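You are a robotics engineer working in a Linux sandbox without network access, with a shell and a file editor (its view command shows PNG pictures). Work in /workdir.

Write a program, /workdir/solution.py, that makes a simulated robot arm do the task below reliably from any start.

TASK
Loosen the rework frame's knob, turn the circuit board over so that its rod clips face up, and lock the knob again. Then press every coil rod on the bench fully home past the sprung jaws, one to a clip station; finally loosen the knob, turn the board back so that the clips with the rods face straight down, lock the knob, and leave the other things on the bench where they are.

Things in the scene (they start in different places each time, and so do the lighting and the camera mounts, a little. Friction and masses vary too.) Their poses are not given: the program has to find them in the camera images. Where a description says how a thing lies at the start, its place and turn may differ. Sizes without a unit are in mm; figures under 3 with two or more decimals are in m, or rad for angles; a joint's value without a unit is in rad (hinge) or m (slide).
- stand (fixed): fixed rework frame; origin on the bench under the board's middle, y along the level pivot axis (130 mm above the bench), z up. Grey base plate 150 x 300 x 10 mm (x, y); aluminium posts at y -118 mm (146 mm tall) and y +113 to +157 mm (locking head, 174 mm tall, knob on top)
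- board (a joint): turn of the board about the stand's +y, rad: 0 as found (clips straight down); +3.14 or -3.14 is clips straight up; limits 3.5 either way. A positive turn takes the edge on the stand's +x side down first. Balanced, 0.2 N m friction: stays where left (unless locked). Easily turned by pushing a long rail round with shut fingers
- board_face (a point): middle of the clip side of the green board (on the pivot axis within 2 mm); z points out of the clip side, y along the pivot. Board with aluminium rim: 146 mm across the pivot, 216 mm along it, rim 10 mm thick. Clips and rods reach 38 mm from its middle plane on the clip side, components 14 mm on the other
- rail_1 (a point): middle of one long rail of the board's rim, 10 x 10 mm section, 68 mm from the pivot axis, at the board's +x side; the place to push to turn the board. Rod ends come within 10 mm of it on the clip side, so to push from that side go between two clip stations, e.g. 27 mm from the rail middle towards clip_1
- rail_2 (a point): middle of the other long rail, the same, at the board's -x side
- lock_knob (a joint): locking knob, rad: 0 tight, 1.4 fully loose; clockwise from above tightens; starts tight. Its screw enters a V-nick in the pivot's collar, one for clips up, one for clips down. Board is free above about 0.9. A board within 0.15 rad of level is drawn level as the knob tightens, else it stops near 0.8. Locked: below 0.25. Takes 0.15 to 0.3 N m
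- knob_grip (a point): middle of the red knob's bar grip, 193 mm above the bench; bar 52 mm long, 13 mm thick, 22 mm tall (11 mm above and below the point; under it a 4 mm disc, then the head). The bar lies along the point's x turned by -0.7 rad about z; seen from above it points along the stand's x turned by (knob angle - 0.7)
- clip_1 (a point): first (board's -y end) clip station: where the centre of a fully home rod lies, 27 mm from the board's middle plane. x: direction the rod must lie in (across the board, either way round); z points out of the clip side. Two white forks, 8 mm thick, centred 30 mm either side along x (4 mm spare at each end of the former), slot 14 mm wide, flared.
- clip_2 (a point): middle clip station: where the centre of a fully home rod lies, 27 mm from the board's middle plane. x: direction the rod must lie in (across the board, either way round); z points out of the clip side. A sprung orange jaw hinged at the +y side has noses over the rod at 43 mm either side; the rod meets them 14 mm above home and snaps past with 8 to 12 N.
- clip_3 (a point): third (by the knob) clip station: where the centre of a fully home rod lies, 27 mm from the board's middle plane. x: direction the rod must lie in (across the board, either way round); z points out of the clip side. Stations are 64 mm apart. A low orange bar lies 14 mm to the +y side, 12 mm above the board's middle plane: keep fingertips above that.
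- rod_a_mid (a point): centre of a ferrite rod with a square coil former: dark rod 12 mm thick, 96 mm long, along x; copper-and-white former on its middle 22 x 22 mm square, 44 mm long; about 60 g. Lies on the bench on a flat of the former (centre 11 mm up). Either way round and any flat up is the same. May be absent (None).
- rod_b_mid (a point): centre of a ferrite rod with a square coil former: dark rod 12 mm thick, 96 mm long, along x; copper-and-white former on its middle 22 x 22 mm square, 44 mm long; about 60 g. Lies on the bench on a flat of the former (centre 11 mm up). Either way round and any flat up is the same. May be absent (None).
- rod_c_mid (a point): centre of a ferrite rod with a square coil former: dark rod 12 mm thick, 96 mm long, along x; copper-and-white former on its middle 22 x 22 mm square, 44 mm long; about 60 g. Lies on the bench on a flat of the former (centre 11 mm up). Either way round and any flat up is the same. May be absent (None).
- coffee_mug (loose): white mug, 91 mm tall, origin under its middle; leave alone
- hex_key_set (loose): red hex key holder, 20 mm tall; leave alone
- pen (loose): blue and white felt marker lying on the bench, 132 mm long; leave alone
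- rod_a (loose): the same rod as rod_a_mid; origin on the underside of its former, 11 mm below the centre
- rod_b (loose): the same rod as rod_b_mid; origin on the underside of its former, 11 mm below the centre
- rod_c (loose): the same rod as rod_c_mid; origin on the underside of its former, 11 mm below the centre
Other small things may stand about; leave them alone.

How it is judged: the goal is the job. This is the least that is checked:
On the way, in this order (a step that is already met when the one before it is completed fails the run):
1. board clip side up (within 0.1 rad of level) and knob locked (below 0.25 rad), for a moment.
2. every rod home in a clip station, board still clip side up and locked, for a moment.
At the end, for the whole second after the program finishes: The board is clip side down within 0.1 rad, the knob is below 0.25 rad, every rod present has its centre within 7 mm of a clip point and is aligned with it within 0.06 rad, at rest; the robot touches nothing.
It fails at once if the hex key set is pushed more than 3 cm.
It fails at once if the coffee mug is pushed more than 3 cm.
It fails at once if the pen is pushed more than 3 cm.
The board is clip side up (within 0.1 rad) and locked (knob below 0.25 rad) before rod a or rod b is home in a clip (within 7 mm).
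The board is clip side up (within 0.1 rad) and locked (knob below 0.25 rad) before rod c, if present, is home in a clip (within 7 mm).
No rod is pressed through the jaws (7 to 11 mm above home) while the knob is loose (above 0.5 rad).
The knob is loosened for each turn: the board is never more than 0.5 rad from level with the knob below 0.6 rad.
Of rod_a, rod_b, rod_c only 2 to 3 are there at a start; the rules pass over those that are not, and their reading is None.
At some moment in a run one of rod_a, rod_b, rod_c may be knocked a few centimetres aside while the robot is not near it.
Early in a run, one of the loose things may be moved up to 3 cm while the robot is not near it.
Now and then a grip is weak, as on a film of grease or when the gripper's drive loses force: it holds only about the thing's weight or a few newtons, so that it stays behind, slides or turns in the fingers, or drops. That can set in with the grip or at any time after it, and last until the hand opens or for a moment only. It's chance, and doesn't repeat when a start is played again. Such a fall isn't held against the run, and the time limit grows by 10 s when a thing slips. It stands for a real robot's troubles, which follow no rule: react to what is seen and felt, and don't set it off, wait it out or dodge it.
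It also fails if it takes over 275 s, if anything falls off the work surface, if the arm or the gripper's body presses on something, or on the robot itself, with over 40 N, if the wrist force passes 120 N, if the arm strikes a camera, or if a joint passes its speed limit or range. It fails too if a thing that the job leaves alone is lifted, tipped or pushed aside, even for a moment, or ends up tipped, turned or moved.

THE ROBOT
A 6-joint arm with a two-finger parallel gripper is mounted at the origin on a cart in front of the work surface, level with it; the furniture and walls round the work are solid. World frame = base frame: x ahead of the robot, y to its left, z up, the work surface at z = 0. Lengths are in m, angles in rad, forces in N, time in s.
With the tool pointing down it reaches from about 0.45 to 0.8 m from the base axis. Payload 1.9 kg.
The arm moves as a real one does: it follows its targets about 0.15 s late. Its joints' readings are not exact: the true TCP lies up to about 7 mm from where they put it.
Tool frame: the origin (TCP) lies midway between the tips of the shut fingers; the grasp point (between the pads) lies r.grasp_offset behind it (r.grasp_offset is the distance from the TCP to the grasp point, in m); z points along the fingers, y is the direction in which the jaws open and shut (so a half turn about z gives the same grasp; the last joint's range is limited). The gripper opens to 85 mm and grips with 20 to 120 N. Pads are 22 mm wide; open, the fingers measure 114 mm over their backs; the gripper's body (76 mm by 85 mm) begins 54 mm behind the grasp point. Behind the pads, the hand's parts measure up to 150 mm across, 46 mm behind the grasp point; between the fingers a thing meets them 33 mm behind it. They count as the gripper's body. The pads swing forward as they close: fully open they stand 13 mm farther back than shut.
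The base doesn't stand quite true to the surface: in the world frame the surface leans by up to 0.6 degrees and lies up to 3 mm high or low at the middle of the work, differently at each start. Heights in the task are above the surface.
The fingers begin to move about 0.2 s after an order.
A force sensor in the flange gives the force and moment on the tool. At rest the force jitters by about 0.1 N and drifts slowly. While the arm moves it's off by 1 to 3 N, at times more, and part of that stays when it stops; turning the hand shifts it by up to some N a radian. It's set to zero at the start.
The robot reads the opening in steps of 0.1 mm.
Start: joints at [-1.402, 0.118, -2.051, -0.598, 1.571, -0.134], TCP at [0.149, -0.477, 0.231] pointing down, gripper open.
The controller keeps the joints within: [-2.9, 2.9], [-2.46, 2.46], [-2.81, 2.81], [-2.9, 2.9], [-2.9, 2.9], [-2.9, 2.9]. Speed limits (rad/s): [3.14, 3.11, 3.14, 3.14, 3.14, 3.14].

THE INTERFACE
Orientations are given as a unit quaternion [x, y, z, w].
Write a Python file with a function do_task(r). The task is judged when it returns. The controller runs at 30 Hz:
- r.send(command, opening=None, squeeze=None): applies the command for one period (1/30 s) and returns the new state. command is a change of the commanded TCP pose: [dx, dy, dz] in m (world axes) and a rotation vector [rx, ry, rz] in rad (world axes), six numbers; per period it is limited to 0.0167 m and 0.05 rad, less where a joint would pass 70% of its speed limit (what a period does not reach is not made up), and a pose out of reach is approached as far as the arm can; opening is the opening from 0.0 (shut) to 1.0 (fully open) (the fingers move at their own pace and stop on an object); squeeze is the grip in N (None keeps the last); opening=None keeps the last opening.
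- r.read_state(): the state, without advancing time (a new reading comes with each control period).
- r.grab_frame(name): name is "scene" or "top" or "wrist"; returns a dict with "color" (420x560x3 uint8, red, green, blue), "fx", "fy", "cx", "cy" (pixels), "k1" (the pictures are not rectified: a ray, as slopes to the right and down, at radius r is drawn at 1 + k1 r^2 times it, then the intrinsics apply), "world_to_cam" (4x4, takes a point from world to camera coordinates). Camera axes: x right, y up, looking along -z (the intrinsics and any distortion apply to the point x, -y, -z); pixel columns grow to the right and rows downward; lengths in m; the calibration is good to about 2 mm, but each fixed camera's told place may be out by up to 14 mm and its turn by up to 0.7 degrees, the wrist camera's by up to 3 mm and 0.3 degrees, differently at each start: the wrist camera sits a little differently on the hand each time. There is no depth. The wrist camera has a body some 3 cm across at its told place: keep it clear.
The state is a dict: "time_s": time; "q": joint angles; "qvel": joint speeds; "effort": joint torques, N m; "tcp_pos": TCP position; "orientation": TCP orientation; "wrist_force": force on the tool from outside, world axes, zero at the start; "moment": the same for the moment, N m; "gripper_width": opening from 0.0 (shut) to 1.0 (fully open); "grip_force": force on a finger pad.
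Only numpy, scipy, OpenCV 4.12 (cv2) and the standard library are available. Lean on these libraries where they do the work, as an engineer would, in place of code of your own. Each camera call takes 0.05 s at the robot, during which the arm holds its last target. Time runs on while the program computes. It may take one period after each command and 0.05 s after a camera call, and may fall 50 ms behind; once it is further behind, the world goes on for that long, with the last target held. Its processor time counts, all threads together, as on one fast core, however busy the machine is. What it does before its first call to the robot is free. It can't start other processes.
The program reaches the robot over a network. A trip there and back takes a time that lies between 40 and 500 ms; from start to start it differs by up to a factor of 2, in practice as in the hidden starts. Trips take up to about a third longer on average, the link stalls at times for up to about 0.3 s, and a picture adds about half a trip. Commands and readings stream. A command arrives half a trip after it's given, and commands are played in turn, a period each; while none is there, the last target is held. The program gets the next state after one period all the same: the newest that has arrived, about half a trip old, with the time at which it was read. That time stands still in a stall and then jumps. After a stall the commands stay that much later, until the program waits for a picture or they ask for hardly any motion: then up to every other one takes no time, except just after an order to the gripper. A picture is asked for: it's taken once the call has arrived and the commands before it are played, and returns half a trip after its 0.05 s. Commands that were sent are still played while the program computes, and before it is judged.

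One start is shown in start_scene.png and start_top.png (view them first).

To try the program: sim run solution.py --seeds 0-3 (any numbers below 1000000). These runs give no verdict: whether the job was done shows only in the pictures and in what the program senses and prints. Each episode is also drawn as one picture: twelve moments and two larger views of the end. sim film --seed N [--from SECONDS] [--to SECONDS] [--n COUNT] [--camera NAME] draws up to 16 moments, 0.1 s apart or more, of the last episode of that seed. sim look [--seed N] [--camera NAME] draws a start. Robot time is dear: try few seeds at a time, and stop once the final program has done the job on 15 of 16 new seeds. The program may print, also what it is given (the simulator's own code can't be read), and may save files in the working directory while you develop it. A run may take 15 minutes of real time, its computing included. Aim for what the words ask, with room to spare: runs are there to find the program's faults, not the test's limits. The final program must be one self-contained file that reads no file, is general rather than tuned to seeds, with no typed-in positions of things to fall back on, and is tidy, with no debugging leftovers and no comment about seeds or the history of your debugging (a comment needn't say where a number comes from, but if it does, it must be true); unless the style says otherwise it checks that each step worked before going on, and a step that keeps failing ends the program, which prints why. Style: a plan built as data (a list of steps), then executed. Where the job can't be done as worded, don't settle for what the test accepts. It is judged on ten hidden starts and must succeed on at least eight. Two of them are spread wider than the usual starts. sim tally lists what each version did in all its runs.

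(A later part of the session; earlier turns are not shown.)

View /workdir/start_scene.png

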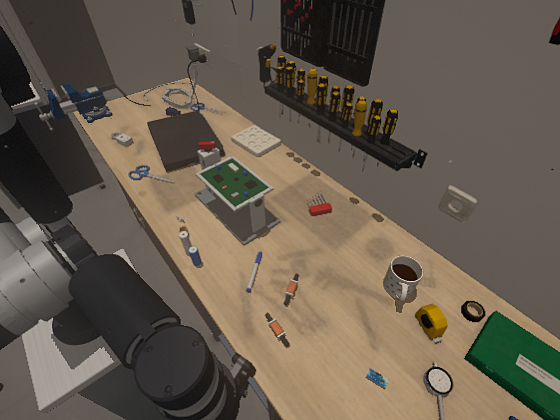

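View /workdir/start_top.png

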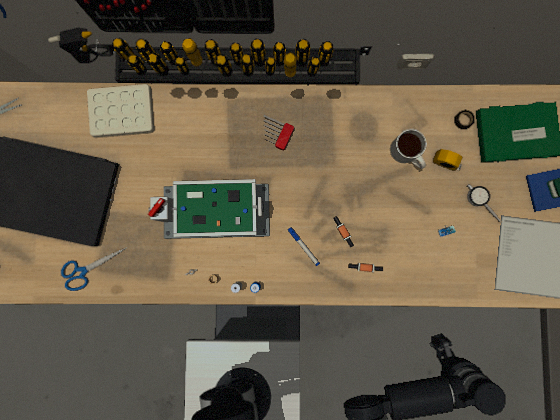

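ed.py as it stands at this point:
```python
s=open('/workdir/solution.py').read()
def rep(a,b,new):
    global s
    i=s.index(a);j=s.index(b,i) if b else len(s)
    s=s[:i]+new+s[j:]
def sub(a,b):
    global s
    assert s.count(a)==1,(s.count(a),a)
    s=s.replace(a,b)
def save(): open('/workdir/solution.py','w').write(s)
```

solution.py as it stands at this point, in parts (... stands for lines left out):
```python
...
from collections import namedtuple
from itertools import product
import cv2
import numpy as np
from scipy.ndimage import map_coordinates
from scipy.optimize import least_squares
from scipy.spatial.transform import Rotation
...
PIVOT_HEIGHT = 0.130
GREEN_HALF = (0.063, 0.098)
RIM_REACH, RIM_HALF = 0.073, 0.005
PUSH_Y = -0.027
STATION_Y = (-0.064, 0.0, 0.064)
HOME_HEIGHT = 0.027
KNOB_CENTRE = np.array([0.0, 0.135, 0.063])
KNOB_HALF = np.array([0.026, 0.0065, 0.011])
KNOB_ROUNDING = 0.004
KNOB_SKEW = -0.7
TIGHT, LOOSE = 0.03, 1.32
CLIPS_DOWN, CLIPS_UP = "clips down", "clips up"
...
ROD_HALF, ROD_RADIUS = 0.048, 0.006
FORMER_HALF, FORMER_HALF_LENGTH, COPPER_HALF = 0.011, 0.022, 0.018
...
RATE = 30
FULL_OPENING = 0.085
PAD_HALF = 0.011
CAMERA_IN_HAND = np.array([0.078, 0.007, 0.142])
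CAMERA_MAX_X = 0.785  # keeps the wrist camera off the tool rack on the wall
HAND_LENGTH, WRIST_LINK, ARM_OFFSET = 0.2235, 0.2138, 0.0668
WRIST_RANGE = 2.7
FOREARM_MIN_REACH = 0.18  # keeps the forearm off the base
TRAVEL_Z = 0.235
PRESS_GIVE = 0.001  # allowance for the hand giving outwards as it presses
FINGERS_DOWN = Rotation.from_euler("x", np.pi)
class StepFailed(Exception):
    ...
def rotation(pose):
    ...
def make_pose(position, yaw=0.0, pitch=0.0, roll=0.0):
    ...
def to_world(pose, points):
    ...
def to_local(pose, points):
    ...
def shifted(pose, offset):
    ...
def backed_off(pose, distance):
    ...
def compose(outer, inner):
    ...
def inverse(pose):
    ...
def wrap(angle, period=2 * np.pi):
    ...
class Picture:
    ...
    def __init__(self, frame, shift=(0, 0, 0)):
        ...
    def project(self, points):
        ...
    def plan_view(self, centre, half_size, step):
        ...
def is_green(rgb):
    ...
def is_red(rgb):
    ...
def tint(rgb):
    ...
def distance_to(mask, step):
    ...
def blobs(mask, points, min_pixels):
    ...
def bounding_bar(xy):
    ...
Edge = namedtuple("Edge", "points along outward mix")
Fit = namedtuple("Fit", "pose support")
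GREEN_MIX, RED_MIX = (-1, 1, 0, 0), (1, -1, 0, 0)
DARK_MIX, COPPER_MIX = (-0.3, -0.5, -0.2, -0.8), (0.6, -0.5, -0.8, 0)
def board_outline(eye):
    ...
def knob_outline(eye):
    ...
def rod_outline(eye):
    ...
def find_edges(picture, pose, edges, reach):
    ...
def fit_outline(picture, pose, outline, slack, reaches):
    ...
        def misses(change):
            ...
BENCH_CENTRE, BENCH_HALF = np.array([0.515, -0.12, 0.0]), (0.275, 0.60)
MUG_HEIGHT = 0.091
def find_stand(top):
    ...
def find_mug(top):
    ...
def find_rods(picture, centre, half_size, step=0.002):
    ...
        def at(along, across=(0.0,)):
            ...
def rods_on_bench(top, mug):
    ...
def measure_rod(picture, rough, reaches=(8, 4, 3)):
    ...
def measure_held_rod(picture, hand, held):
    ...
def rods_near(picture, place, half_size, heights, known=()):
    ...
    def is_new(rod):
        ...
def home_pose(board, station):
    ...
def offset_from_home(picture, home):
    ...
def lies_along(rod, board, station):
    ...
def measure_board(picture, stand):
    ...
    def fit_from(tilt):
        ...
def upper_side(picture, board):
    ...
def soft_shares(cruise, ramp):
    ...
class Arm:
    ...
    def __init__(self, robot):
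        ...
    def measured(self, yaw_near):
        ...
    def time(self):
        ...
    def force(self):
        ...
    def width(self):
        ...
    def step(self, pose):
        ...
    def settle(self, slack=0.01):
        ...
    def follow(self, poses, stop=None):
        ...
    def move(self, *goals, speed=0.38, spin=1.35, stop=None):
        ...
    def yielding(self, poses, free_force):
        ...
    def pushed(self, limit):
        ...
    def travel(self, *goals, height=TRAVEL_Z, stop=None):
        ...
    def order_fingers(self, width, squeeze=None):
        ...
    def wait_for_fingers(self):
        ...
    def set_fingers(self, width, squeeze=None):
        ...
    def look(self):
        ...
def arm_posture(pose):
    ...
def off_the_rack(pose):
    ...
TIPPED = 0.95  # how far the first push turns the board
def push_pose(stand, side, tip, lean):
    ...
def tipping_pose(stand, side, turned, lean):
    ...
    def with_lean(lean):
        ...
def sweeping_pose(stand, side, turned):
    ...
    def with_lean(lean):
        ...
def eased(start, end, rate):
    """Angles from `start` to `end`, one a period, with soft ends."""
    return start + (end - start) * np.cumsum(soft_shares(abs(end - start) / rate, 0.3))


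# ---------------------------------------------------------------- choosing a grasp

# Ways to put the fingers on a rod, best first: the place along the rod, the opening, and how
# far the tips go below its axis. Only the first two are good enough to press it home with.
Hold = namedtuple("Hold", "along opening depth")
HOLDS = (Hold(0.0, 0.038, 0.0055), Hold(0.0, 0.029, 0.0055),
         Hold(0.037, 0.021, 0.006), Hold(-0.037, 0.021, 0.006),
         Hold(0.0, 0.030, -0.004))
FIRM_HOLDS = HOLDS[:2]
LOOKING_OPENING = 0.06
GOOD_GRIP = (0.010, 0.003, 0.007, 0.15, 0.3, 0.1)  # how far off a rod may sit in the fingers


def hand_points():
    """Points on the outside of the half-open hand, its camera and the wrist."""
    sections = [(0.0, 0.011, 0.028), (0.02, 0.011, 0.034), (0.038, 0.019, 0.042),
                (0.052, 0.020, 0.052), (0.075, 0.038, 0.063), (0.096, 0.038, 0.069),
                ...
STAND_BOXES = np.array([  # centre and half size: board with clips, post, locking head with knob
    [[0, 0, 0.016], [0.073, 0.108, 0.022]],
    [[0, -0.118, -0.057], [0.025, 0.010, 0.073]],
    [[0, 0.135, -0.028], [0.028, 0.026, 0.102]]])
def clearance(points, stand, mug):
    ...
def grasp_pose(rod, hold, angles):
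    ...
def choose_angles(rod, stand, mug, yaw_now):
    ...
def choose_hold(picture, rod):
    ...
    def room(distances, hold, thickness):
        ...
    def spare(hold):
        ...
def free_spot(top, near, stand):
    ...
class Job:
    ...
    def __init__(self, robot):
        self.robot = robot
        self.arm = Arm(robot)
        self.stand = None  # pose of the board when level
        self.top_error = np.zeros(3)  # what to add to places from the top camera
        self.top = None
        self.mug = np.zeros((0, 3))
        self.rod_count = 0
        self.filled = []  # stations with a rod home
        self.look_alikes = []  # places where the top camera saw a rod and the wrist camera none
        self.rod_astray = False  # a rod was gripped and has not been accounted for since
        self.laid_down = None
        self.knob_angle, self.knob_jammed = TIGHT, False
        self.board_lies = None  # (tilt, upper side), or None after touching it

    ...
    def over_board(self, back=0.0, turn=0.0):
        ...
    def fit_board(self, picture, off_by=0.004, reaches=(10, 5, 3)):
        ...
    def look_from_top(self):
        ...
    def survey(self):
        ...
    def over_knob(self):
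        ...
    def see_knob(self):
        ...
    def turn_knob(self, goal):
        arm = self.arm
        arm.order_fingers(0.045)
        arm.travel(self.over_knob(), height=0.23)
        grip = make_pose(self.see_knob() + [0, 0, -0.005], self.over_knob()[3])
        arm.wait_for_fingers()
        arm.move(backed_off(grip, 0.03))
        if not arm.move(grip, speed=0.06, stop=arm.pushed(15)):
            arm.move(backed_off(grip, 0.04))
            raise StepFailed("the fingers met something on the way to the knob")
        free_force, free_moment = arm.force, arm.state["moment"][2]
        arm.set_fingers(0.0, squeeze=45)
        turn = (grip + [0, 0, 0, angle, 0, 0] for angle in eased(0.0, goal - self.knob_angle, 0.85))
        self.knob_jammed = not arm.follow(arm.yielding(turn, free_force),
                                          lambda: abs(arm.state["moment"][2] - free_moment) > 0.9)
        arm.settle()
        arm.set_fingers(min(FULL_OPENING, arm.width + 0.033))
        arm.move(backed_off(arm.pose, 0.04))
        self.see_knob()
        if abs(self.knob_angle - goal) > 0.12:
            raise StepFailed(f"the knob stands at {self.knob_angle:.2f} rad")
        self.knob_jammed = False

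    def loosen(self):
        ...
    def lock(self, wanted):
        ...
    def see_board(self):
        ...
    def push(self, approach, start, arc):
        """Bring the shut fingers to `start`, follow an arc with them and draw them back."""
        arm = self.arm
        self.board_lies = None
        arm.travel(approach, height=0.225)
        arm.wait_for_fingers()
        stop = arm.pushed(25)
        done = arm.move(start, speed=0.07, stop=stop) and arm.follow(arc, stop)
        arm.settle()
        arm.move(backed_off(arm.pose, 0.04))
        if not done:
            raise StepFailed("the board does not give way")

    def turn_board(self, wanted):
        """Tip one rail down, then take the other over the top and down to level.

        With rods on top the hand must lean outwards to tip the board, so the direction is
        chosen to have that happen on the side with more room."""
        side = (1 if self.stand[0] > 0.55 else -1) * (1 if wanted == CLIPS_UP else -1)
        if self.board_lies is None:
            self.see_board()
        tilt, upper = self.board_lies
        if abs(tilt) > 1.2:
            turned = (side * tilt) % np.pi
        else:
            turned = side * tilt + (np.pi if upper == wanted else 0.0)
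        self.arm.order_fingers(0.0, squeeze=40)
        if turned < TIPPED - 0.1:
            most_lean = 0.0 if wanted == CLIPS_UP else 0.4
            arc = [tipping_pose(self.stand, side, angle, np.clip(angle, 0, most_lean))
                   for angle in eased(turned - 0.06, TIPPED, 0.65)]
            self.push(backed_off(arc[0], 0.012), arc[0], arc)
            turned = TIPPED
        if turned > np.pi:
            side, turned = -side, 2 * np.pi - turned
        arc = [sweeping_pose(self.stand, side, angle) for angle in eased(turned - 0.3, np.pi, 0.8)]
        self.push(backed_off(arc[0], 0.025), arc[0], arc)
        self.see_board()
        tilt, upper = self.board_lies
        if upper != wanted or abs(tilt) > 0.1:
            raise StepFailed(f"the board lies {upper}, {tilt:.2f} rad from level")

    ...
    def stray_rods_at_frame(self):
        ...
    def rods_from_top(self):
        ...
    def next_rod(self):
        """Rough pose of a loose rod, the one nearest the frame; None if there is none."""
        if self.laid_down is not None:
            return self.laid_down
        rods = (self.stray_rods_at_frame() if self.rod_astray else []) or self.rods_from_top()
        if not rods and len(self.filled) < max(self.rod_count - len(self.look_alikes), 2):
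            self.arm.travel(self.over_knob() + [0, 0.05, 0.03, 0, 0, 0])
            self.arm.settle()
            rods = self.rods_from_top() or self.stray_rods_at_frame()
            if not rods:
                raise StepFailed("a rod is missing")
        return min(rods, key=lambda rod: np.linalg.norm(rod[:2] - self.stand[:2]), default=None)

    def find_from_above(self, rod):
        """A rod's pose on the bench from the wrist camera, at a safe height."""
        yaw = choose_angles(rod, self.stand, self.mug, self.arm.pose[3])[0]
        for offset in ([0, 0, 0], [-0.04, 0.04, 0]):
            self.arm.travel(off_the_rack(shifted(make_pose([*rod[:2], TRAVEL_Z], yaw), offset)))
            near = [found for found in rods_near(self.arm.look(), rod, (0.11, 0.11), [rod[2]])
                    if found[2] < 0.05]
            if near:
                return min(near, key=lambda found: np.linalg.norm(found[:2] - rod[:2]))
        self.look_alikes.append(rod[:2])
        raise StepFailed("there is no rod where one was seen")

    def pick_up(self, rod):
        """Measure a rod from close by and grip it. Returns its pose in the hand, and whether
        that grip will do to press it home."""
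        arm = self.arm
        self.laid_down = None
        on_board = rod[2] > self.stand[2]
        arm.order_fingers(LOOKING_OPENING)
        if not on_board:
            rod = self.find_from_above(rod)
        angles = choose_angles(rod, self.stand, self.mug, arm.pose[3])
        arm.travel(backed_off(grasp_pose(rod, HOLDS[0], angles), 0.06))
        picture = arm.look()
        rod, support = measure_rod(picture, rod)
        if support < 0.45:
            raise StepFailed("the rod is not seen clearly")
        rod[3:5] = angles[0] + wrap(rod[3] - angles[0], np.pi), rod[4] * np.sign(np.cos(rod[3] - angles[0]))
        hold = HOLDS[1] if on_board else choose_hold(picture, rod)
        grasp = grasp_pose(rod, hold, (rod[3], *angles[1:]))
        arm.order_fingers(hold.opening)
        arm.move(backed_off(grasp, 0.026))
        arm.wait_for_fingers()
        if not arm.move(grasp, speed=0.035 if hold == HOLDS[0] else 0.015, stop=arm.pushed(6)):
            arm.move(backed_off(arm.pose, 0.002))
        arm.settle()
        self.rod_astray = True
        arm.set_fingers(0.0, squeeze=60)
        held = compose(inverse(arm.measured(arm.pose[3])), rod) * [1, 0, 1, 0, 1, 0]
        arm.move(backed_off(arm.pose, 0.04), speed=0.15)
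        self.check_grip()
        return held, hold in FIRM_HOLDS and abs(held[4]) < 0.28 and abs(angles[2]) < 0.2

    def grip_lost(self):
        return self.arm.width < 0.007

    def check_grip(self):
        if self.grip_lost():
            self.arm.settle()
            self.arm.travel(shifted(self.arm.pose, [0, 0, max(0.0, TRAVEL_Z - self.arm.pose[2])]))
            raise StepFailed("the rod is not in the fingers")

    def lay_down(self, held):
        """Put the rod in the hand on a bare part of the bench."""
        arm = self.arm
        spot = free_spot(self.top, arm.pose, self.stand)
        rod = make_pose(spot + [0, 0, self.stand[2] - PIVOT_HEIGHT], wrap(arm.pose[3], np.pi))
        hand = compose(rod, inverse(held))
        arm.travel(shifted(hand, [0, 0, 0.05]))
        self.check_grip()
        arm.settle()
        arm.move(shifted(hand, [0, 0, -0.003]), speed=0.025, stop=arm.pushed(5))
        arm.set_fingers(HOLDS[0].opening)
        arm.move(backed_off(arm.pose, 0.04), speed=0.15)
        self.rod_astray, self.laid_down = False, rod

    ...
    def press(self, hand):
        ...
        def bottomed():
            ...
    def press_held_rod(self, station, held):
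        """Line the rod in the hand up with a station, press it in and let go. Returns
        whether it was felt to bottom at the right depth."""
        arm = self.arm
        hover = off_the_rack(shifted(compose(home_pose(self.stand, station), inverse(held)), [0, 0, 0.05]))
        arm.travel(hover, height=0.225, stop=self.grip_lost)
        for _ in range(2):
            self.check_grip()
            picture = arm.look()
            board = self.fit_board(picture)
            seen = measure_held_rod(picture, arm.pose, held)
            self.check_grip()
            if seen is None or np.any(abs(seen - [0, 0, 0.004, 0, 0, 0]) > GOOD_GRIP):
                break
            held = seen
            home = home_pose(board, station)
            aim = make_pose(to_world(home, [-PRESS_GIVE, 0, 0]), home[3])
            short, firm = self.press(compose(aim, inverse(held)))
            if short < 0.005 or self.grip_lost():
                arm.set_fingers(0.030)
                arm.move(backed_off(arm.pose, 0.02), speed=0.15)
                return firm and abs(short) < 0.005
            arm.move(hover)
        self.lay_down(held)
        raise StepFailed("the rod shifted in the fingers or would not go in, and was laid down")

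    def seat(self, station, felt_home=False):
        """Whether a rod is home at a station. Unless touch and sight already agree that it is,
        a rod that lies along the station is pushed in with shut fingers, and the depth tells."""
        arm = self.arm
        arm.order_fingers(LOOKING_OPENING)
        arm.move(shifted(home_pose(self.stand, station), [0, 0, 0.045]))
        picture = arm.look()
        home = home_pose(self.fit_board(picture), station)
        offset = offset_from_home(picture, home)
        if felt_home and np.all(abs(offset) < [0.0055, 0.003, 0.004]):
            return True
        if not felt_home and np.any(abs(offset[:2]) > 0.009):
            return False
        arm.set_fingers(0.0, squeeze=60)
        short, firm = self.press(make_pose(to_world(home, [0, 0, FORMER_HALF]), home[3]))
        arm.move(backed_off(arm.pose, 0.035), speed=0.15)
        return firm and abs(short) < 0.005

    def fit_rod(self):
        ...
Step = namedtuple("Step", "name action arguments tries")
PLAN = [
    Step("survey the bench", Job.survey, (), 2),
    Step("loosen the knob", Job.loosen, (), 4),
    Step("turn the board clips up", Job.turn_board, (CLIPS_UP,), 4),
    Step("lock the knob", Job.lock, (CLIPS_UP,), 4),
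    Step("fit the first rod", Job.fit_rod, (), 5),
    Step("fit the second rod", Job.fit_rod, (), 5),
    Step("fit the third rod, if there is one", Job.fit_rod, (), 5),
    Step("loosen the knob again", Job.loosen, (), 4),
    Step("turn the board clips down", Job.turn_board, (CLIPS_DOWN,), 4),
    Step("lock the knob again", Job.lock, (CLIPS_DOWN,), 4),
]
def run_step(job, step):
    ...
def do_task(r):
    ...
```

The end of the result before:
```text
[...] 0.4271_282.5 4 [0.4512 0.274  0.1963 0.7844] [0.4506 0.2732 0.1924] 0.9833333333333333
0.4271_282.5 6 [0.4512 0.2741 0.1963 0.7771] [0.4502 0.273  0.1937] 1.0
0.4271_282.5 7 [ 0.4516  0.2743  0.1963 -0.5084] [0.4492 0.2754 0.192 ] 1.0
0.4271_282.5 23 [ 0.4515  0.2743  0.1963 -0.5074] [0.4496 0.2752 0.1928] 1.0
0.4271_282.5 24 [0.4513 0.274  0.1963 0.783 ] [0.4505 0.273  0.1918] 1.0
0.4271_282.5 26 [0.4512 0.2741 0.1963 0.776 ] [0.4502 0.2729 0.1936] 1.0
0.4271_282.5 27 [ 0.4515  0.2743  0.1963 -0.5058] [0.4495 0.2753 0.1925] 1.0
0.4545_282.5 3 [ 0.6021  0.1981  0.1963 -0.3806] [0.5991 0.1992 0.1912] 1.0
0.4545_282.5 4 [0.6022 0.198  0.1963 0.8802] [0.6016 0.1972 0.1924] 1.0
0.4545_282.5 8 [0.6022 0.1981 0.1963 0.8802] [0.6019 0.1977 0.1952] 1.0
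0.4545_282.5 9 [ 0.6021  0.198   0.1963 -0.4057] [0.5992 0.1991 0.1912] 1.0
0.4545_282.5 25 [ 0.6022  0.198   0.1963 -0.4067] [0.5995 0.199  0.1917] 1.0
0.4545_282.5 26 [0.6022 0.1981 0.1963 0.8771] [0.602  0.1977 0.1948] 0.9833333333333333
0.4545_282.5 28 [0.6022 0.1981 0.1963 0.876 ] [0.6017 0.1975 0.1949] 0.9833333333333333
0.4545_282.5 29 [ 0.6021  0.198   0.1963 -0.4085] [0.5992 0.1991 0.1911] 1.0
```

```bash
cd /workdir; python3 - <<'E'
from ed import *
rep("        arm.set_fingers(0.0, squeeze=45)","        arm.settle()",'''        arm.set_fingers(0.0, squeeze=20)  # lightly, until the hand has centred itself
        arm.follow(arm.yielding([grip] * 8, free_force))
        arm.order_fingers(0.0, squeeze=40)
        centred = arm.pose
        turn = (centred + [0, 0, 0, angle, 0, 0] for angle in eased(0.0, goal - self.knob_angle, 1.1))
        self.knob_jammed = not arm.follow(arm.yielding(turn, free_force),
                                          lambda: abs(arm.state["moment"][2] - free_moment) > 0.65)
''')
sub("TIPPED, 0.65)]","TIPPED, 0.8)]")
sub("np.pi, 0.8)]","np.pi, 1.0)]")
sub('''far the tips go below its axis. Only the first two are good enough to press it home with.''','''far the tips go below its axis. A rod held by a stub has to be laid down and gripped again.''')
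sub("FIRM_HOLDS = HOLDS[:2]\n","")
sub("hold in FIRM_HOLDS and","hold.along == 0 and")
sub("GOOD_GRIP = (0.010, 0.003, 0.007, 0.15, 0.3, 0.1)","GOOD_GRIP = (0.010, 0.003, 0.009, 0.15, 0.3, 0.1)")
sub('''            if seen is None or np.any(abs(seen - [0, 0, 0.004, 0, 0, 0]) > GOOD_GRIP):
                break
            held = seen
''','''            held = held if seen is None else seen
            if seen is None or np.any(abs(held - [0, 0, 0.003, 0, 0, 0]) > GOOD_GRIP):
                break
''')
sub('''        self.look_alikes.append(rod[:2])
        raise StepFailed("there is no rod where one was seen")''','''        if not self.rod_astray:
            self.look_alikes.append(rod[:2])
        raise StepFailed("there is no rod where one was expected")''')
rep("    def check_grip","    def lay_down",'''    def check_grip(self):
        """If the rod has gone, rise clear, note where it should be lying and fail."""
        arm = self.arm
        if self.grip_lost():
            if np.linalg.norm(arm.pose[:2] - self.stand[:2]) > 0.22:
                self.last_seen = make_pose([*arm.pose[:2], FORMER_HALF], arm.pose[3])
            arm.move(shifted(arm.pose, [0, 0, max(0.0, TRAVEL_Z - arm.pose[2])]))
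            raise StepFailed("the rod is not in the fingers")

''')
sub("        self.rod_astray, self.laid_down = False, rod\n","        self.last_seen = rod\n")
sub("        self.laid_down = None\n        self.knob_angle","        self.last_seen = None  # where that rod was laid down or lost on the bench\n        self.knob_angle")
import ed
ed.s=ed.s.replace("self.laid_down","self.last_seen")
sub("a rod was gripped and has not been accounted for since","a rod has been gripped but is not home yet")
sub('''        arm.move(shifted(hand, [0, 0, -0.003]), speed=0.025, stop=arm.pushed(5))
''','''        touched = arm.pushed(5)
        if arm.move(shifted(hand, [0, 0, 0.02]), speed=0.04, stop=touched):
            arm.move(shifted(hand, [0, 0, -0.003]), speed=0.018, stop=touched)
''')
sub('''        arm.order_fingers(LOOKING_OPENING)
        arm.move(shifted(home_pose''','''        arm.order_fingers(0.05)
        arm.move(shifted(home_pose''')
save()
E
cat solution.py; awk 'length>110' solution.py | wc -l; python3 -m pyflakes solution.py
```

```text
"""Turn the rework frame's board over, press the coil rods into its clips and turn it back.

The job is a list of steps (PLAN); each step checks its own result and is tried again
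if that fails. The top camera finds things roughly; the wrist camera
measures each thing again from close by, just before the hand works on it.

A pose is (x, y, z, yaw, pitch, roll) in the world frame, in m and rad. For the hand, zero
angles mean fingers straight down and the wrist camera on the +x side.
"""
from collections import namedtuple
from itertools import product

import cv2
import numpy as np
from scipy.ndimage import map_coordinates
from scipy.optimize import least_squares
from scipy.spatial.transform import Rotation

# The frame and its board. Positions are from the middle of the board.
PIVOT_HEIGHT = 0.130
GREEN_HALF = (0.063, 0.098)
RIM_REACH, RIM_HALF = 0.073, 0.005
PUSH_Y = -0.027
STATION_Y = (-0.064, 0.0, 0.064)
HOME_HEIGHT = 0.027
KNOB_CENTRE = np.array([0.0, 0.135, 0.063])
KNOB_HALF = np.array([0.026, 0.0065, 0.011])
KNOB_ROUNDING = 0.004
KNOB_SKEW = -0.7
TIGHT, LOOSE = 0.03, 1.32
CLIPS_DOWN, CLIPS_UP = "clips down", "clips up"

# A rod.
ROD_HALF, ROD_RADIUS = 0.048, 0.006
FORMER_HALF, FORMER_HALF_LENGTH, COPPER_HALF = 0.011, 0.022, 0.018

# The robot and its room.
RATE = 30
FULL_OPENING = 0.085
PAD_HALF = 0.011
CAMERA_IN_HAND = np.array([0.078, 0.007, 0.142])
CAMERA_MAX_X = 0.785  # keeps the wrist camera off the tool rack on the wall
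HAND_LENGTH, WRIST_LINK, ARM_OFFSET = 0.2235, 0.2138, 0.0668
WRIST_RANGE = 2.7
FOREARM_MIN_REACH = 0.18  # keeps the forearm off the base
TRAVEL_Z = 0.235
PRESS_GIVE = 0.001  # allowance for the hand giving outwards as it presses
FINGERS_DOWN = Rotation.from_euler("x", np.pi)


class StepFailed(Exception):
    """A step did not do what it should; the message says why."""


# ---------------------------------------------------------------- geometry

def rotation(pose):
    return Rotation.from_euler("ZYX", pose[3:])


def make_pose(position, yaw=0.0, pitch=0.0, roll=0.0):
    return np.r_[position, yaw, pitch, roll].astype(float)


def to_world(pose, points):
    return rotation(pose).apply(points) + pose[:3]


def to_local(pose, points):
    return rotation(pose).inv().apply(points - pose[:3])


def shifted(pose, offset):
    return pose + np.r_[offset, 0, 0, 0]


def backed_off(pose, distance):
    """A hand pose drawn back along its fingers."""
    return make_pose(to_world(pose, [0, 0, distance]), *pose[3:])


def compose(outer, inner):
    """The pose `inner`, given in the frame of `outer`, in the world."""
    return make_pose(to_world(outer, inner[:3]), *(rotation(outer) * rotation(inner)).as_euler("ZYX"))


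def inverse(pose):
    return make_pose(to_local(pose, np.zeros(3)), *rotation(pose).inv().as_euler("ZYX"))


def wrap(angle, period=2 * np.pi):
    return (angle + period / 2) % period - period / 2


# ---------------------------------------------------------------- pictures

class Picture:
    """A camera frame with its projection; `shift` corrects the camera's place (camera axes)."""

    def __init__(self, frame, shift=(0, 0, 0)):
        cam_to_world = np.linalg.inv(frame["world_to_cam"])
        self.axes = cam_to_world[:3, :3]
        self.eye = cam_to_world[:3, 3] + self.axes @ shift
        self.focal = np.array([frame["fx"], frame["fy"]])
        self.centre = np.array([frame["cx"], frame["cy"]])
        self.k1 = frame["k1"]
        self.rgb = frame["color"].astype(np.float32)

    def project(self, points):
        cam = (points - self.eye) @ self.axes
        slopes = cam[..., :2] * [-1, 1] / cam[..., 2:]
        slopes = slopes * (1 + self.k1 * (slopes ** 2).sum(-1, keepdims=True))
        return slopes * self.focal + self.centre

    def plan_view(self, centre, half_size, step):
        """The picture laid on the level plane through `centre`: colours and their world points."""
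        xs, ys = (np.arange(-half, half, step) for half in half_size)
        points = np.stack(np.meshgrid(xs, ys, [0.0], indexing="ij"), -1)[:, :, 0] + centre
        pixels = self.project(points).astype(np.float32)
        return cv2.remap(self.rgb, pixels, None, cv2.INTER_LINEAR), points


def is_green(rgb):
    red, green, blue = np.moveaxis(rgb, -1, 0)
    return (green > 1.3 * red + 4) & (green > 1.08 * blue)


def is_red(rgb):
    red, green, blue = np.moveaxis(rgb, -1, 0)
    return (red > 1.9 * green + 10) & (red > 1.9 * blue) & (green < 1.5 * blue + 8)


def tint(rgb):
    """How much redder (+) or bluer (-) than the bench each pixel is; shadows do not change it."""
    warmth = np.log((rgb[..., 0] + 8) / (rgb[..., 2] + 8))
    return warmth - np.median(warmth[warmth > np.percentile(warmth, 90) - 0.3])


def distance_to(mask, step):
    return cv2.distanceTransform((~mask).astype(np.uint8), cv2.DIST_L2, 5) * step


def blobs(mask, points, min_pixels):
    """World xy points of each connected patch of a plan view's mask."""
    count, labels, stats, _ = cv2.connectedComponentsWithStats(mask.astype(np.uint8))
    return [points[labels == i][:, :2] for i in range(1, count)
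            if stats[i, cv2.CC_STAT_AREA] >= min_pixels]


def bounding_bar(xy):
    """Centre, length, width and direction of the smallest rectangle round some points."""
    centre, size, degrees = cv2.minAreaRect((xy * 1000).astype(np.float32))
    direction = np.radians(degrees) + (np.pi / 2 if size[1] > size[0] else 0)
    return np.array(centre) / 1000, max(size) / 1000, min(size) / 1000, direction


# ---------------------------------------------------------------- outline fitting

# Points on a thing's visible edges, in its own frame: the edge's direction, the way out of
# the thing, and a mix of red, green, blue and colourfulness that falls on the way out.
Edge = namedtuple("Edge", "points along outward mix")
Fit = namedtuple("Fit", "pose support")

GREEN_MIX, RED_MIX = (-1, 1, 0, 0), (1, -1, 0, 0)
DARK_MIX, COPPER_MIX = (-0.3, -0.5, -0.2, -0.8), (0.6, -0.5, -0.8, 0)


def board_outline(eye):
    """Where the green meets the rim; from outside, the rim's top hides the joint."""
    for axis, side in product((0, 1), (-1, 1)):
        outward, along = side * np.eye(3)[axis], np.eye(3)[1 - axis]
        height = RIM_HALF if eye @ outward > GREEN_HALF[axis] else 0.0015
        span = np.linspace(-1, 1, 36)[:, None] * (GREEN_HALF[1 - axis] - 0.005)
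        yield Edge(outward * GREEN_HALF[axis] + span * along + [0, 0, height],
                   along, outward, GREEN_MIX)


def knob_outline(eye):
    """The rounded edges of the bar that lie between a face in view and a hidden one."""
    core = KNOB_HALF - KNOB_ROUNDING
    for (a, b), sa, sb in product(((0, 1), (0, 2), (1, 2)), (-1, 1), (-1, 1)):
        if (sa * eye[a] > KNOB_HALF[a]) != (sb * eye[b] > KNOB_HALF[b]):
            along = np.eye(3)[3 - a - b]
            corner = sa * np.eye(3)[a] + sb * np.eye(3)[b]
            outward = np.cross(along, eye - corner * core)
            outward *= np.sign(outward @ corner) / np.linalg.norm(outward)
            half = along @ core
            span = np.linspace(-half, half, int(half / 0.001))[:, None]
            yield Edge(corner * core + KNOB_ROUNDING * outward + span * along, along, outward, RED_MIX)


def rod_outline(eye):
    """Sides and (chamfered) tips of the two dark stubs, and the two ends of the copper."""
    x, y, _ = np.eye(3)
    facing = np.r_[0, eye[1:]] / np.linalg.norm(eye[1:])
    across = np.cross(facing, x)
    for end in (-1, 1):
        for side in (-1, 1):
            span = np.linspace(0.034, 0.046, 5)[:, None]
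            yield Edge(end * span * x + side * ROD_RADIUS * across, x, side * across, DARK_MIX)
        arc = np.linspace(-0.6, 0.6, 7)[:, None]
        rim = -facing if end * eye[0] > ROD_HALF else facing
        tip = end * (ROD_HALF - 0.0005) * x
        yield Edge(tip + ROD_RADIUS * (np.cos(arc) * rim + np.sin(arc) * across),
                   across, end * x, DARK_MIX)
        # The near flange hides the copper's rounded end; at the far one it shows.
        length = COPPER_HALF if end * eye[0] > COPPER_HALF else COPPER_HALF - 0.0015
        span = np.linspace(-0.006, 0.006, 7)[:, None]
        yield Edge([end * length, 0, FORMER_HALF] + span * y, y, end * x, COPPER_MIX)


def find_edges(picture, pose, edges, reach):
    """For each model point, the sharpest fall of its colour mix within `reach` pixels."""
    points, along, outward, mix = (
        np.vstack([edge[i] * np.ones((len(edge.points), 1)) for edge in edges]) for i in range(4))
    pixels, tangent, out = (picture.project(to_world(pose, points + 1e-4 * d))
                            for d in (0, along, outward))
    normal = (tangent - pixels)[:, ::-1] * [1, -1]
    normal *= (np.sign((normal * (out - pixels)).sum(1)) / np.linalg.norm(normal, axis=1))[:, None]
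    steps = np.arange(-reach - 1, reach + 1.1, 0.5)
    samples = pixels[:, None] + normal[:, None] * steps[:, None]
    colours = [map_coordinates(picture.rgb[..., c], samples.T[::-1], order=1, cval=np.nan).T
               for c in range(3)]
    profile = np.einsum("pc,cps->ps", mix, [*colours, np.ptp(colours, axis=0)])
    fall = np.nan_to_num(profile[:, :-4] - profile[:, 4:])
    peak = fall.max(1, keepdims=True)
    near_peak = abs(np.arange(fall.shape[1]) - fall.argmax(1)[:, None]) < 5
    weight = np.clip(fall - peak / 2, 0, None) * near_peak
    offset = weight @ steps[2:-2] / (weight.sum(1) + 1e-9)
    return points, pixels + normal * offset[:, None], normal, peak[:, 0] > 9


def fit_outline(picture, pose, outline, slack, reaches):
    """Move a model onto the picture's edges. `slack` is how far each pose value may be off
    (0 holds it); the support is the share of the model's points that lie on an edge."""
    start, slack = np.array(pose, float), np.array(slack, float)
    change = np.zeros(6)
    for reach in reaches:
        pose = start + change * slack
        edges = list(outline(to_local(pose, picture.eye)))
        points, found, normal, seen = find_edges(picture, pose, edges, reach)

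        def misses(change):
            pixels = picture.project(to_world(start + change * slack, points))
            return ((pixels - found) * normal).sum(1)

        change = least_squares(lambda c: np.r_[misses(c)[seen], 0.3 * c], change, loss="cauchy",
                               bounds=(-2, 2), f_scale=max(0.4, reach / 6), max_nfev=12, xtol=1e-3).x
    return Fit(start + change * slack, np.mean(seen & (abs(misses(change)) < 1.0)))


# ---------------------------------------------------------------- finding things

BENCH_CENTRE, BENCH_HALF = np.array([0.515, -0.12, 0.0]), (0.275, 0.60)
MUG_HEIGHT = 0.091


def find_stand(top):
    """Rough pose of the level board: a green patch of its size with the red knob at one end."""
    rgb, points = top.plan_view(BENCH_CENTRE + [0, 0, PIVOT_HEIGHT], BENCH_HALF, 0.002)
    knob_height = PIVOT_HEIGHT + KNOB_CENTRE[2]
    for patch in blobs(is_green(rgb), points, 2500):
        centre, length, width, direction = bounding_bar(patch)
        if abs(length - 2 * GREEN_HALF[1]) > 0.025 or abs(width - 2 * GREEN_HALF[0]) > 0.02:
            continue
        ends = [make_pose([*centre, PIVOT_HEIGHT], wrap(direction + turn))
                for turn in (-np.pi / 2, np.pi / 2)]
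        reds = [is_red(top.plan_view([*to_world(pose, KNOB_CENTRE)[:2], knob_height],
                                     (0.03, 0.03), 0.002)[0]).sum() for pose in ends]
        if max(reds) > 40:
            return ends[np.argmax(reds)]
    raise StepFailed("the top camera does not show the board and its knob")


def find_mug(top):
    """The mug and its handle as discs (x, y, radius), found by the coffee in it."""
    rgb, points = top.plan_view(BENCH_CENTRE + [0, 0, 0.075], BENCH_HALF, 0.002)
    red, green, _ = np.moveaxis(rgb, -1, 0)
    coffee = (green < 0.4 * np.median(green)) & (red > 1.15 * green)
    coffee = cv2.morphologyEx(coffee.astype(np.uint8), cv2.MORPH_OPEN, np.ones((5, 5), np.uint8))
    for patch in blobs(coffee, points, 500):
        centre, length, width, _ = bounding_bar(patch)
        if width > 0.055 and length < 0.095:
            offsets = points[..., :2] - centre
            ring = abs(np.linalg.norm(offsets, axis=-1) - 0.06) < 0.003
            handle = offsets[ring & (tint(rgb) < -0.2)][::3] + centre
            return np.vstack([[*centre, 0.046], np.c_[handle, np.full(len(handle), 0.012)]])
    return np.zeros((0, 3))


def find_rods(picture, centre, half_size, step=0.002):
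    """Rough poses of rods near the height of `centre`, best first: a copper middle between
    white flanges, with a dark grey stub in line on either side."""
    rgb, points = picture.plan_view(centre, half_size, step)
    logs = np.log(cv2.GaussianBlur(rgb, (0, 0), 0.0015 / step) + 8)
    red, green, blue = np.moveaxis(logs, -1, 0)
    least_red = max(0.18, np.median(red - green) + 0.12)
    cells = np.argwhere((red - blue > 0.55) & (green - blue > 0.1) & (green - blue < 0.95)
                        & (red - green > least_red) & (red - green < 0.9))
    if not len(cells):
        return []
    margin = int(0.05 / step) + 1
    padded = np.pad(logs, ((margin, margin), (margin, margin), (0, 0)), mode="edge")
    turns, scores = np.linspace(0, np.pi, 36, endpoint=False), []
    for turn in turns:
        to_cells = np.array([[np.cos(turn), np.sin(turn)], [-np.sin(turn), np.cos(turn)]]) / step

        def at(along, across=(0.0,)):
            """Log red, green and blue at places on the rod, for a rod centred on every cell."""
            offsets = np.round(np.array(list(product(along, across))) @ to_cells).astype(int)
            where = cells + margin + offsets[:, None]
            return np.moveaxis(padded[where[..., 0], where[..., 1]], -1, 0)

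        copper, stubs = at((-0.011, 0.011), (-0.004, 0.004)), at((-0.042, -0.034, 0.034, 0.042))
        beside = at((-0.042, -0.034, 0.034, 0.042), (-0.013, 0.013))[1].reshape(4, 2, -1).max(1)
        flanges = at((-0.024, -0.021, -0.018, 0.018, 0.021, 0.024))
        warmth = (copper[0] - copper[2]).min(0)
        warmer = (warmth - (stubs[0] - stubs[2]).max(0)) / 0.45
        whiter = (warmth - (flanges[0] - flanges[2]).reshape(2, 3, -1).min(1).max(0)) / 0.3
        darker = (np.maximum(beside, copper[0].mean(0)) - stubs.max(0)).min(0) / 0.5
        grey = (0.55 - abs(stubs[0] - stubs[1]).max(0)) / 0.25
        scores.append(np.min([warmer, whiter, darker, grey], 0).clip(None, 1) + 0.1 * (warmer + darker))
    best, best_turn = np.max(scores, 0), turns[np.argmax(scores, 0)]
    rods = []
    for i in np.argsort(-best)[:np.sum(best > 0.8)]:
        position = points[tuple(cells[i])]
        if all(np.linalg.norm(position - rod[:3]) > 0.02 for rod in rods):
            rods.append(make_pose(position, best_turn[i]))
    return rods


def rods_on_bench(top, mug):
    """Rough poses of the rods that the top camera shows on the bench."""
    mug_pixels = top.project(np.c_[mug[:1, :2], [MUG_HEIGHT / 2] * len(mug[:1])])
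< truncated lines 335-776 >
...overs over it; returns its middle."""
        picture = self.arm.look()
        centre = to_world(self.stand, KNOB_CENTRE)
        rgb, points = picture.plan_view(centre + [0, 0, 0.004], (0.045, 0.045), 0.001)
        patches = blobs(is_red(rgb), points, 300)
        if not patches:
            raise StepFailed("the knob is not in view")
        middle, _, _, direction = bounding_bar(max(patches, key=len))
        fit = fit_outline(picture, make_pose([*middle, centre[2]], direction), knob_outline,
                          [0.01, 0.01, 0, 0.3, 0, 0], (10, 5, 3))
        if fit.support < 0.4:
            raise StepFailed("the knob is not seen clearly")
        self.knob_angle = wrap(fit.pose[3] - self.stand[3], np.pi) - KNOB_SKEW
        return fit.pose[:3]

    def turn_knob(self, goal):
        arm = self.arm
        arm.order_fingers(0.045)
        arm.travel(self.over_knob(), height=0.23)
        grip = make_pose(self.see_knob() + [0, 0, -0.005], self.over_knob()[3])
        arm.wait_for_fingers()
        arm.move(backed_off(grip, 0.03))
        if not arm.move(grip, speed=0.06, stop=arm.pushed(15)):
            arm.move(backed_off(grip, 0.04))
            raise StepFailed("the fingers met something on the way to the knob")
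        free_force, free_moment = arm.force, arm.state["moment"][2]
        arm.set_fingers(0.0, squeeze=20)  # lightly, until the hand has centred itself
        arm.follow(arm.yielding([grip] * 8, free_force))
        arm.order_fingers(0.0, squeeze=40)
        centred = arm.pose
        turn = (centred + [0, 0, 0, angle, 0, 0] for angle in eased(0.0, goal - self.knob_angle, 1.1))
        self.knob_jammed = not arm.follow(arm.yielding(turn, free_force),
                                          lambda: abs(arm.state["moment"][2] - free_moment) > 0.65)
        arm.settle()
        arm.set_fingers(min(FULL_OPENING, arm.width + 0.033))
        arm.move(backed_off(arm.pose, 0.04))
        self.see_knob()
        if abs(self.knob_angle - goal) > 0.12:
            raise StepFailed(f"the knob stands at {self.knob_angle:.2f} rad")
        self.knob_jammed = False

    def loosen(self):
        self.turn_knob(LOOSE)

    def lock(self, wanted):
        """Tighten the knob; its screw only goes in when the board is level."""
        if self.knob_jammed:
            self.loosen()
            self.board_lies = None
            self.turn_board(wanted)
        self.turn_knob(TIGHT)

    # -- board

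    def see_board(self):
        """Read the board's tilt and upper side from above; returns the picture and its pose."""
        self.arm.travel(self.over_board(back=0.05))
        picture = self.arm.look()
        board = measure_board(picture, self.stand)
        self.board_lies = board[4], upper_side(picture, board)
        return picture, board

    def push(self, approach, start, arc):
        """Bring the shut fingers to `start`, follow an arc with them and draw them back."""
        arm = self.arm
        self.board_lies = None
        arm.travel(approach, height=0.225)
        arm.wait_for_fingers()
        stop = arm.pushed(25)
        done = arm.move(start, speed=0.07, stop=stop) and arm.follow(arc, stop)
        arm.settle()
        arm.move(backed_off(arm.pose, 0.04))
        if not done:
            raise StepFailed("the board does not give way")

    def turn_board(self, wanted):
        """Tip one rail down, then take the other over the top and down to level.

        With rods on top the hand must lean outwards to tip the board, so the direction is
        chosen to have that happen on the side with more room."""
        side = (1 if self.stand[0] > 0.55 else -1) * (1 if wanted == CLIPS_UP else -1)
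        if self.board_lies is None:
            self.see_board()
        tilt, upper = self.board_lies
        if abs(tilt) > 1.2:
            turned = (side * tilt) % np.pi
        else:
            turned = side * tilt + (np.pi if upper == wanted else 0.0)
        self.arm.order_fingers(0.0, squeeze=40)
        if turned < TIPPED - 0.1:
            most_lean = 0.0 if wanted == CLIPS_UP else 0.4
            arc = [tipping_pose(self.stand, side, angle, np.clip(angle, 0, most_lean))
                   for angle in eased(turned - 0.06, TIPPED, 0.8)]
            self.push(backed_off(arc[0], 0.012), arc[0], arc)
            turned = TIPPED
        if turned > np.pi:
            side, turned = -side, 2 * np.pi - turned
        arc = [sweeping_pose(self.stand, side, angle) for angle in eased(turned - 0.3, np.pi, 1.0)]
        self.push(backed_off(arc[0], 0.025), arc[0], arc)
        self.see_board()
        tilt, upper = self.board_lies
        if upper != wanted or abs(tilt) > 0.1:
            raise StepFailed(f"the board lies {upper}, {tilt:.2f} rad from level")

    # -- finding and picking up a rod

    def stray_rods_at_frame(self):
        """Loose rods on the board or round it, from the wrist camera."""
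        picture, board = self.see_board()
        homes = [home_pose(board, station) for station in self.filled]
        heights = board[2] + np.array([0.015, 0.045])
        on_board = [rod for rod in rods_near(picture, board, (0.09, 0.12), heights, homes)
                    if 0.005 < rod[2] - board[2] < 0.065]
        return on_board or [rod for rod in rods_near(picture, board, (0.25, 0.3), [FORMER_HALF])
                            if rod[2] < 0.05]

    def rods_from_top(self):
        self.look_from_top()
        return [rod for rod in rods_on_bench(self.top, self.mug)
                if all(np.linalg.norm(rod[:2] - place) > 0.02 for place in self.look_alikes)]

    def next_rod(self):
        """Rough pose of a loose rod, the one nearest the frame; None if there is none."""
        if self.last_seen is not None:
            return self.last_seen
        rods = (self.stray_rods_at_frame() if self.rod_astray else []) or self.rods_from_top()
        if not rods and len(self.filled) < max(self.rod_count - len(self.look_alikes), 2):
            self.arm.travel(self.over_knob() + [0, 0.05, 0.03, 0, 0, 0])
            self.arm.settle()
            rods = self.rods_from_top() or self.stray_rods_at_frame()
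            if not rods:
                raise StepFailed("a rod is missing")
        return min(rods, key=lambda rod: np.linalg.norm(rod[:2] - self.stand[:2]), default=None)

    def find_from_above(self, rod):
        """A rod's pose on the bench from the wrist camera, at a safe height."""
        yaw = choose_angles(rod, self.stand, self.mug, self.arm.pose[3])[0]
        for offset in ([0, 0, 0], [-0.04, 0.04, 0]):
            self.arm.travel(off_the_rack(shifted(make_pose([*rod[:2], TRAVEL_Z], yaw), offset)))
            near = [found for found in rods_near(self.arm.look(), rod, (0.11, 0.11), [rod[2]])
                    if found[2] < 0.05]
            if near:
                return min(near, key=lambda found: np.linalg.norm(found[:2] - rod[:2]))
        if not self.rod_astray:
            self.look_alikes.append(rod[:2])
        raise StepFailed("there is no rod where one was expected")

    def pick_up(self, rod):
        """Measure a rod from close by and grip it. Returns its pose in the hand, and whether
        that grip will do to press it home."""
        arm = self.arm
        self.last_seen = None
        on_board = rod[2] > self.stand[2]
        arm.order_fingers(LOOKING_OPENING)
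        if not on_board:
            rod = self.find_from_above(rod)
        angles = choose_angles(rod, self.stand, self.mug, arm.pose[3])
        arm.travel(backed_off(grasp_pose(rod, HOLDS[0], angles), 0.06))
        picture = arm.look()
        rod, support = measure_rod(picture, rod)
        if support < 0.45:
            raise StepFailed("the rod is not seen clearly")
        rod[3:5] = angles[0] + wrap(rod[3] - angles[0], np.pi), rod[4] * np.sign(np.cos(rod[3] - angles[0]))
        hold = HOLDS[1] if on_board else choose_hold(picture, rod)
        grasp = grasp_pose(rod, hold, (rod[3], *angles[1:]))
        arm.order_fingers(hold.opening)
        arm.move(backed_off(grasp, 0.026))
        arm.wait_for_fingers()
        if not arm.move(grasp, speed=0.035 if hold == HOLDS[0] else 0.015, stop=arm.pushed(6)):
            arm.move(backed_off(arm.pose, 0.002))
        arm.settle()
        self.rod_astray = True
        arm.set_fingers(0.0, squeeze=60)
        held = compose(inverse(arm.measured(arm.pose[3])), rod) * [1, 0, 1, 0, 1, 0]
        arm.move(backed_off(arm.pose, 0.04), speed=0.15)
        self.check_grip()
        return held, hold.along == 0 and abs(held[4]) < 0.28 and abs(angles[2]) < 0.2

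    def grip_lost(self):
        return self.arm.width < 0.007

    def check_grip(self):
        """If the rod has gone, rise clear, note where it should be lying and fail."""
        arm = self.arm
        if self.grip_lost():
            if np.linalg.norm(arm.pose[:2] - self.stand[:2]) > 0.22:
                self.last_seen = make_pose([*arm.pose[:2], FORMER_HALF], arm.pose[3])
            arm.move(shifted(arm.pose, [0, 0, max(0.0, TRAVEL_Z - arm.pose[2])]))
            raise StepFailed("the rod is not in the fingers")

    def lay_down(self, held):
        """Put the rod in the hand on a bare part of the bench."""
        arm = self.arm
        spot = free_spot(self.top, arm.pose, self.stand)
        rod = make_pose(spot + [0, 0, self.stand[2] - PIVOT_HEIGHT], wrap(arm.pose[3], np.pi))
        hand = compose(rod, inverse(held))
        arm.travel(shifted(hand, [0, 0, 0.05]))
        self.check_grip()
        arm.settle()
        touched = arm.pushed(5)
        if arm.move(shifted(hand, [0, 0, 0.02]), speed=0.04, stop=touched):
            arm.move(shifted(hand, [0, 0, -0.003]), speed=0.018, stop=touched)
        arm.set_fingers(HOLDS[0].opening)
        arm.move(backed_off(arm.pose, 0.04), speed=0.15)
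        self.last_seen = rod

    # -- pressing a rod home

    def press(self, hand):
        """Push down to a little past the pose `hand`, or until the rod bottoms. Returns how
        far short of that pose the hand stopped, and whether it met firm resistance."""
        arm = self.arm
        arm.move(shifted(hand, [0, 0, 0.024]))
        arm.settle()
        rest = arm.force

        def bottomed():
            limit = 12 if arm.state["tcp_pos"][2] < hand[2] + 0.002 else 26
            return np.linalg.norm(arm.force - rest) > limit

        firm = not arm.move(shifted(hand, [0, 0, -0.007]), speed=0.014, stop=bottomed)
        if not firm:
            arm.settle()
            firm = arm.force[2] - rest[2] > 6
        return arm.state["tcp_pos"][2] - hand[2], firm

    def press_held_rod(self, station, held):
        """Line the rod in the hand up with a station, press it in and let go. Returns
        whether it was felt to bottom at the right depth."""
        arm = self.arm
        hover = off_the_rack(shifted(compose(home_pose(self.stand, station), inverse(held)), [0, 0, 0.05]))
        arm.travel(hover, height=0.225, stop=self.grip_lost)
        for _ in range(2):
            self.check_grip()
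            picture = arm.look()
            board = self.fit_board(picture)
            seen = measure_held_rod(picture, arm.pose, held)
            self.check_grip()
            held = held if seen is None else seen
            if seen is None or np.any(abs(held - [0, 0, 0.003, 0, 0, 0]) > GOOD_GRIP):
                break
            home = home_pose(board, station)
            aim = make_pose(to_world(home, [-PRESS_GIVE, 0, 0]), home[3])
            short, firm = self.press(compose(aim, inverse(held)))
            if short < 0.005 or self.grip_lost():
                arm.set_fingers(0.030)
                arm.move(backed_off(arm.pose, 0.02), speed=0.15)
                return firm and abs(short) < 0.005
            arm.move(hover)
        self.lay_down(held)
        raise StepFailed("the rod shifted in the fingers or would not go in, and was laid down")

    def seat(self, station, felt_home=False):
        """Whether a rod is home at a station. Unless touch and sight already agree that it is,
        a rod that lies along the station is pushed in with shut fingers, and the depth tells."""
        arm = self.arm
        arm.order_fingers(0.05)
        arm.move(shifted(home_pose(self.stand, station), [0, 0, 0.045]))
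        picture = arm.look()
        home = home_pose(self.fit_board(picture), station)
        offset = offset_from_home(picture, home)
        if felt_home and np.all(abs(offset) < [0.0055, 0.003, 0.004]):
            return True
        if not felt_home and np.any(abs(offset[:2]) > 0.009):
            return False
        arm.set_fingers(0.0, squeeze=60)
        short, firm = self.press(make_pose(to_world(home, [0, 0, FORMER_HALF]), home[3]))
        arm.move(backed_off(arm.pose, 0.035), speed=0.15)
        return firm and abs(short) < 0.005

    def fit_rod(self):
        """Put one loose rod, if there is one left, into a free station."""
        order = (2, 1, 0) if self.rod_count > 2 else (1, 0, 2)
        free = [station for station in order if station not in self.filled]
        rod = self.next_rod() if free else None
        if rod is None:
            return
        station = next((station for station in free if lies_along(rod, self.stand, station)), None)
        if station is None or not self.seat(station):
            station = free[0]
            held, fit_to_press = self.pick_up(rod)
            if not fit_to_press:
                self.lay_down(held)
                held = self.pick_up(self.last_seen)[0]
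            if not self.seat(station, self.press_held_rod(station, held)):
                raise StepFailed("the rod is not home in its clip")
        self.filled.append(station)
        self.rod_astray = False


Step = namedtuple("Step", "name action arguments tries")

PLAN = [
    Step("survey the bench", Job.survey, (), 2),
    Step("loosen the knob", Job.loosen, (), 4),
    Step("turn the board clips up", Job.turn_board, (CLIPS_UP,), 4),
    Step("lock the knob", Job.lock, (CLIPS_UP,), 4),
    Step("fit the first rod", Job.fit_rod, (), 5),
    Step("fit the second rod", Job.fit_rod, (), 5),
    Step("fit the third rod, if there is one", Job.fit_rod, (), 5),
    Step("loosen the knob again", Job.loosen, (), 4),
    Step("turn the board clips down", Job.turn_board, (CLIPS_DOWN,), 4),
    Step("lock the knob again", Job.lock, (CLIPS_DOWN,), 4),
]


def run_step(job, step):
    for attempt in range(1, step.tries + 1):
        try:
            step.action(job, *step.arguments)
        except StepFailed as reason:
            print(f"{job.arm.time:5.1f} s  {step.name}: try {attempt} failed: {reason}")
        else:
            print(f"{job.arm.time:5.1f} s  {step.name}: done")
            return True
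    return False


def do_task(r):
    job = Job(r)
    for step in PLAN:
        if not run_step(job, step):
            print(f"Stopped: could not {step.name} in {step.tries} tries.")
            return
    print(f"Finished with {len(job.filled)} rods fitted.")
0
```

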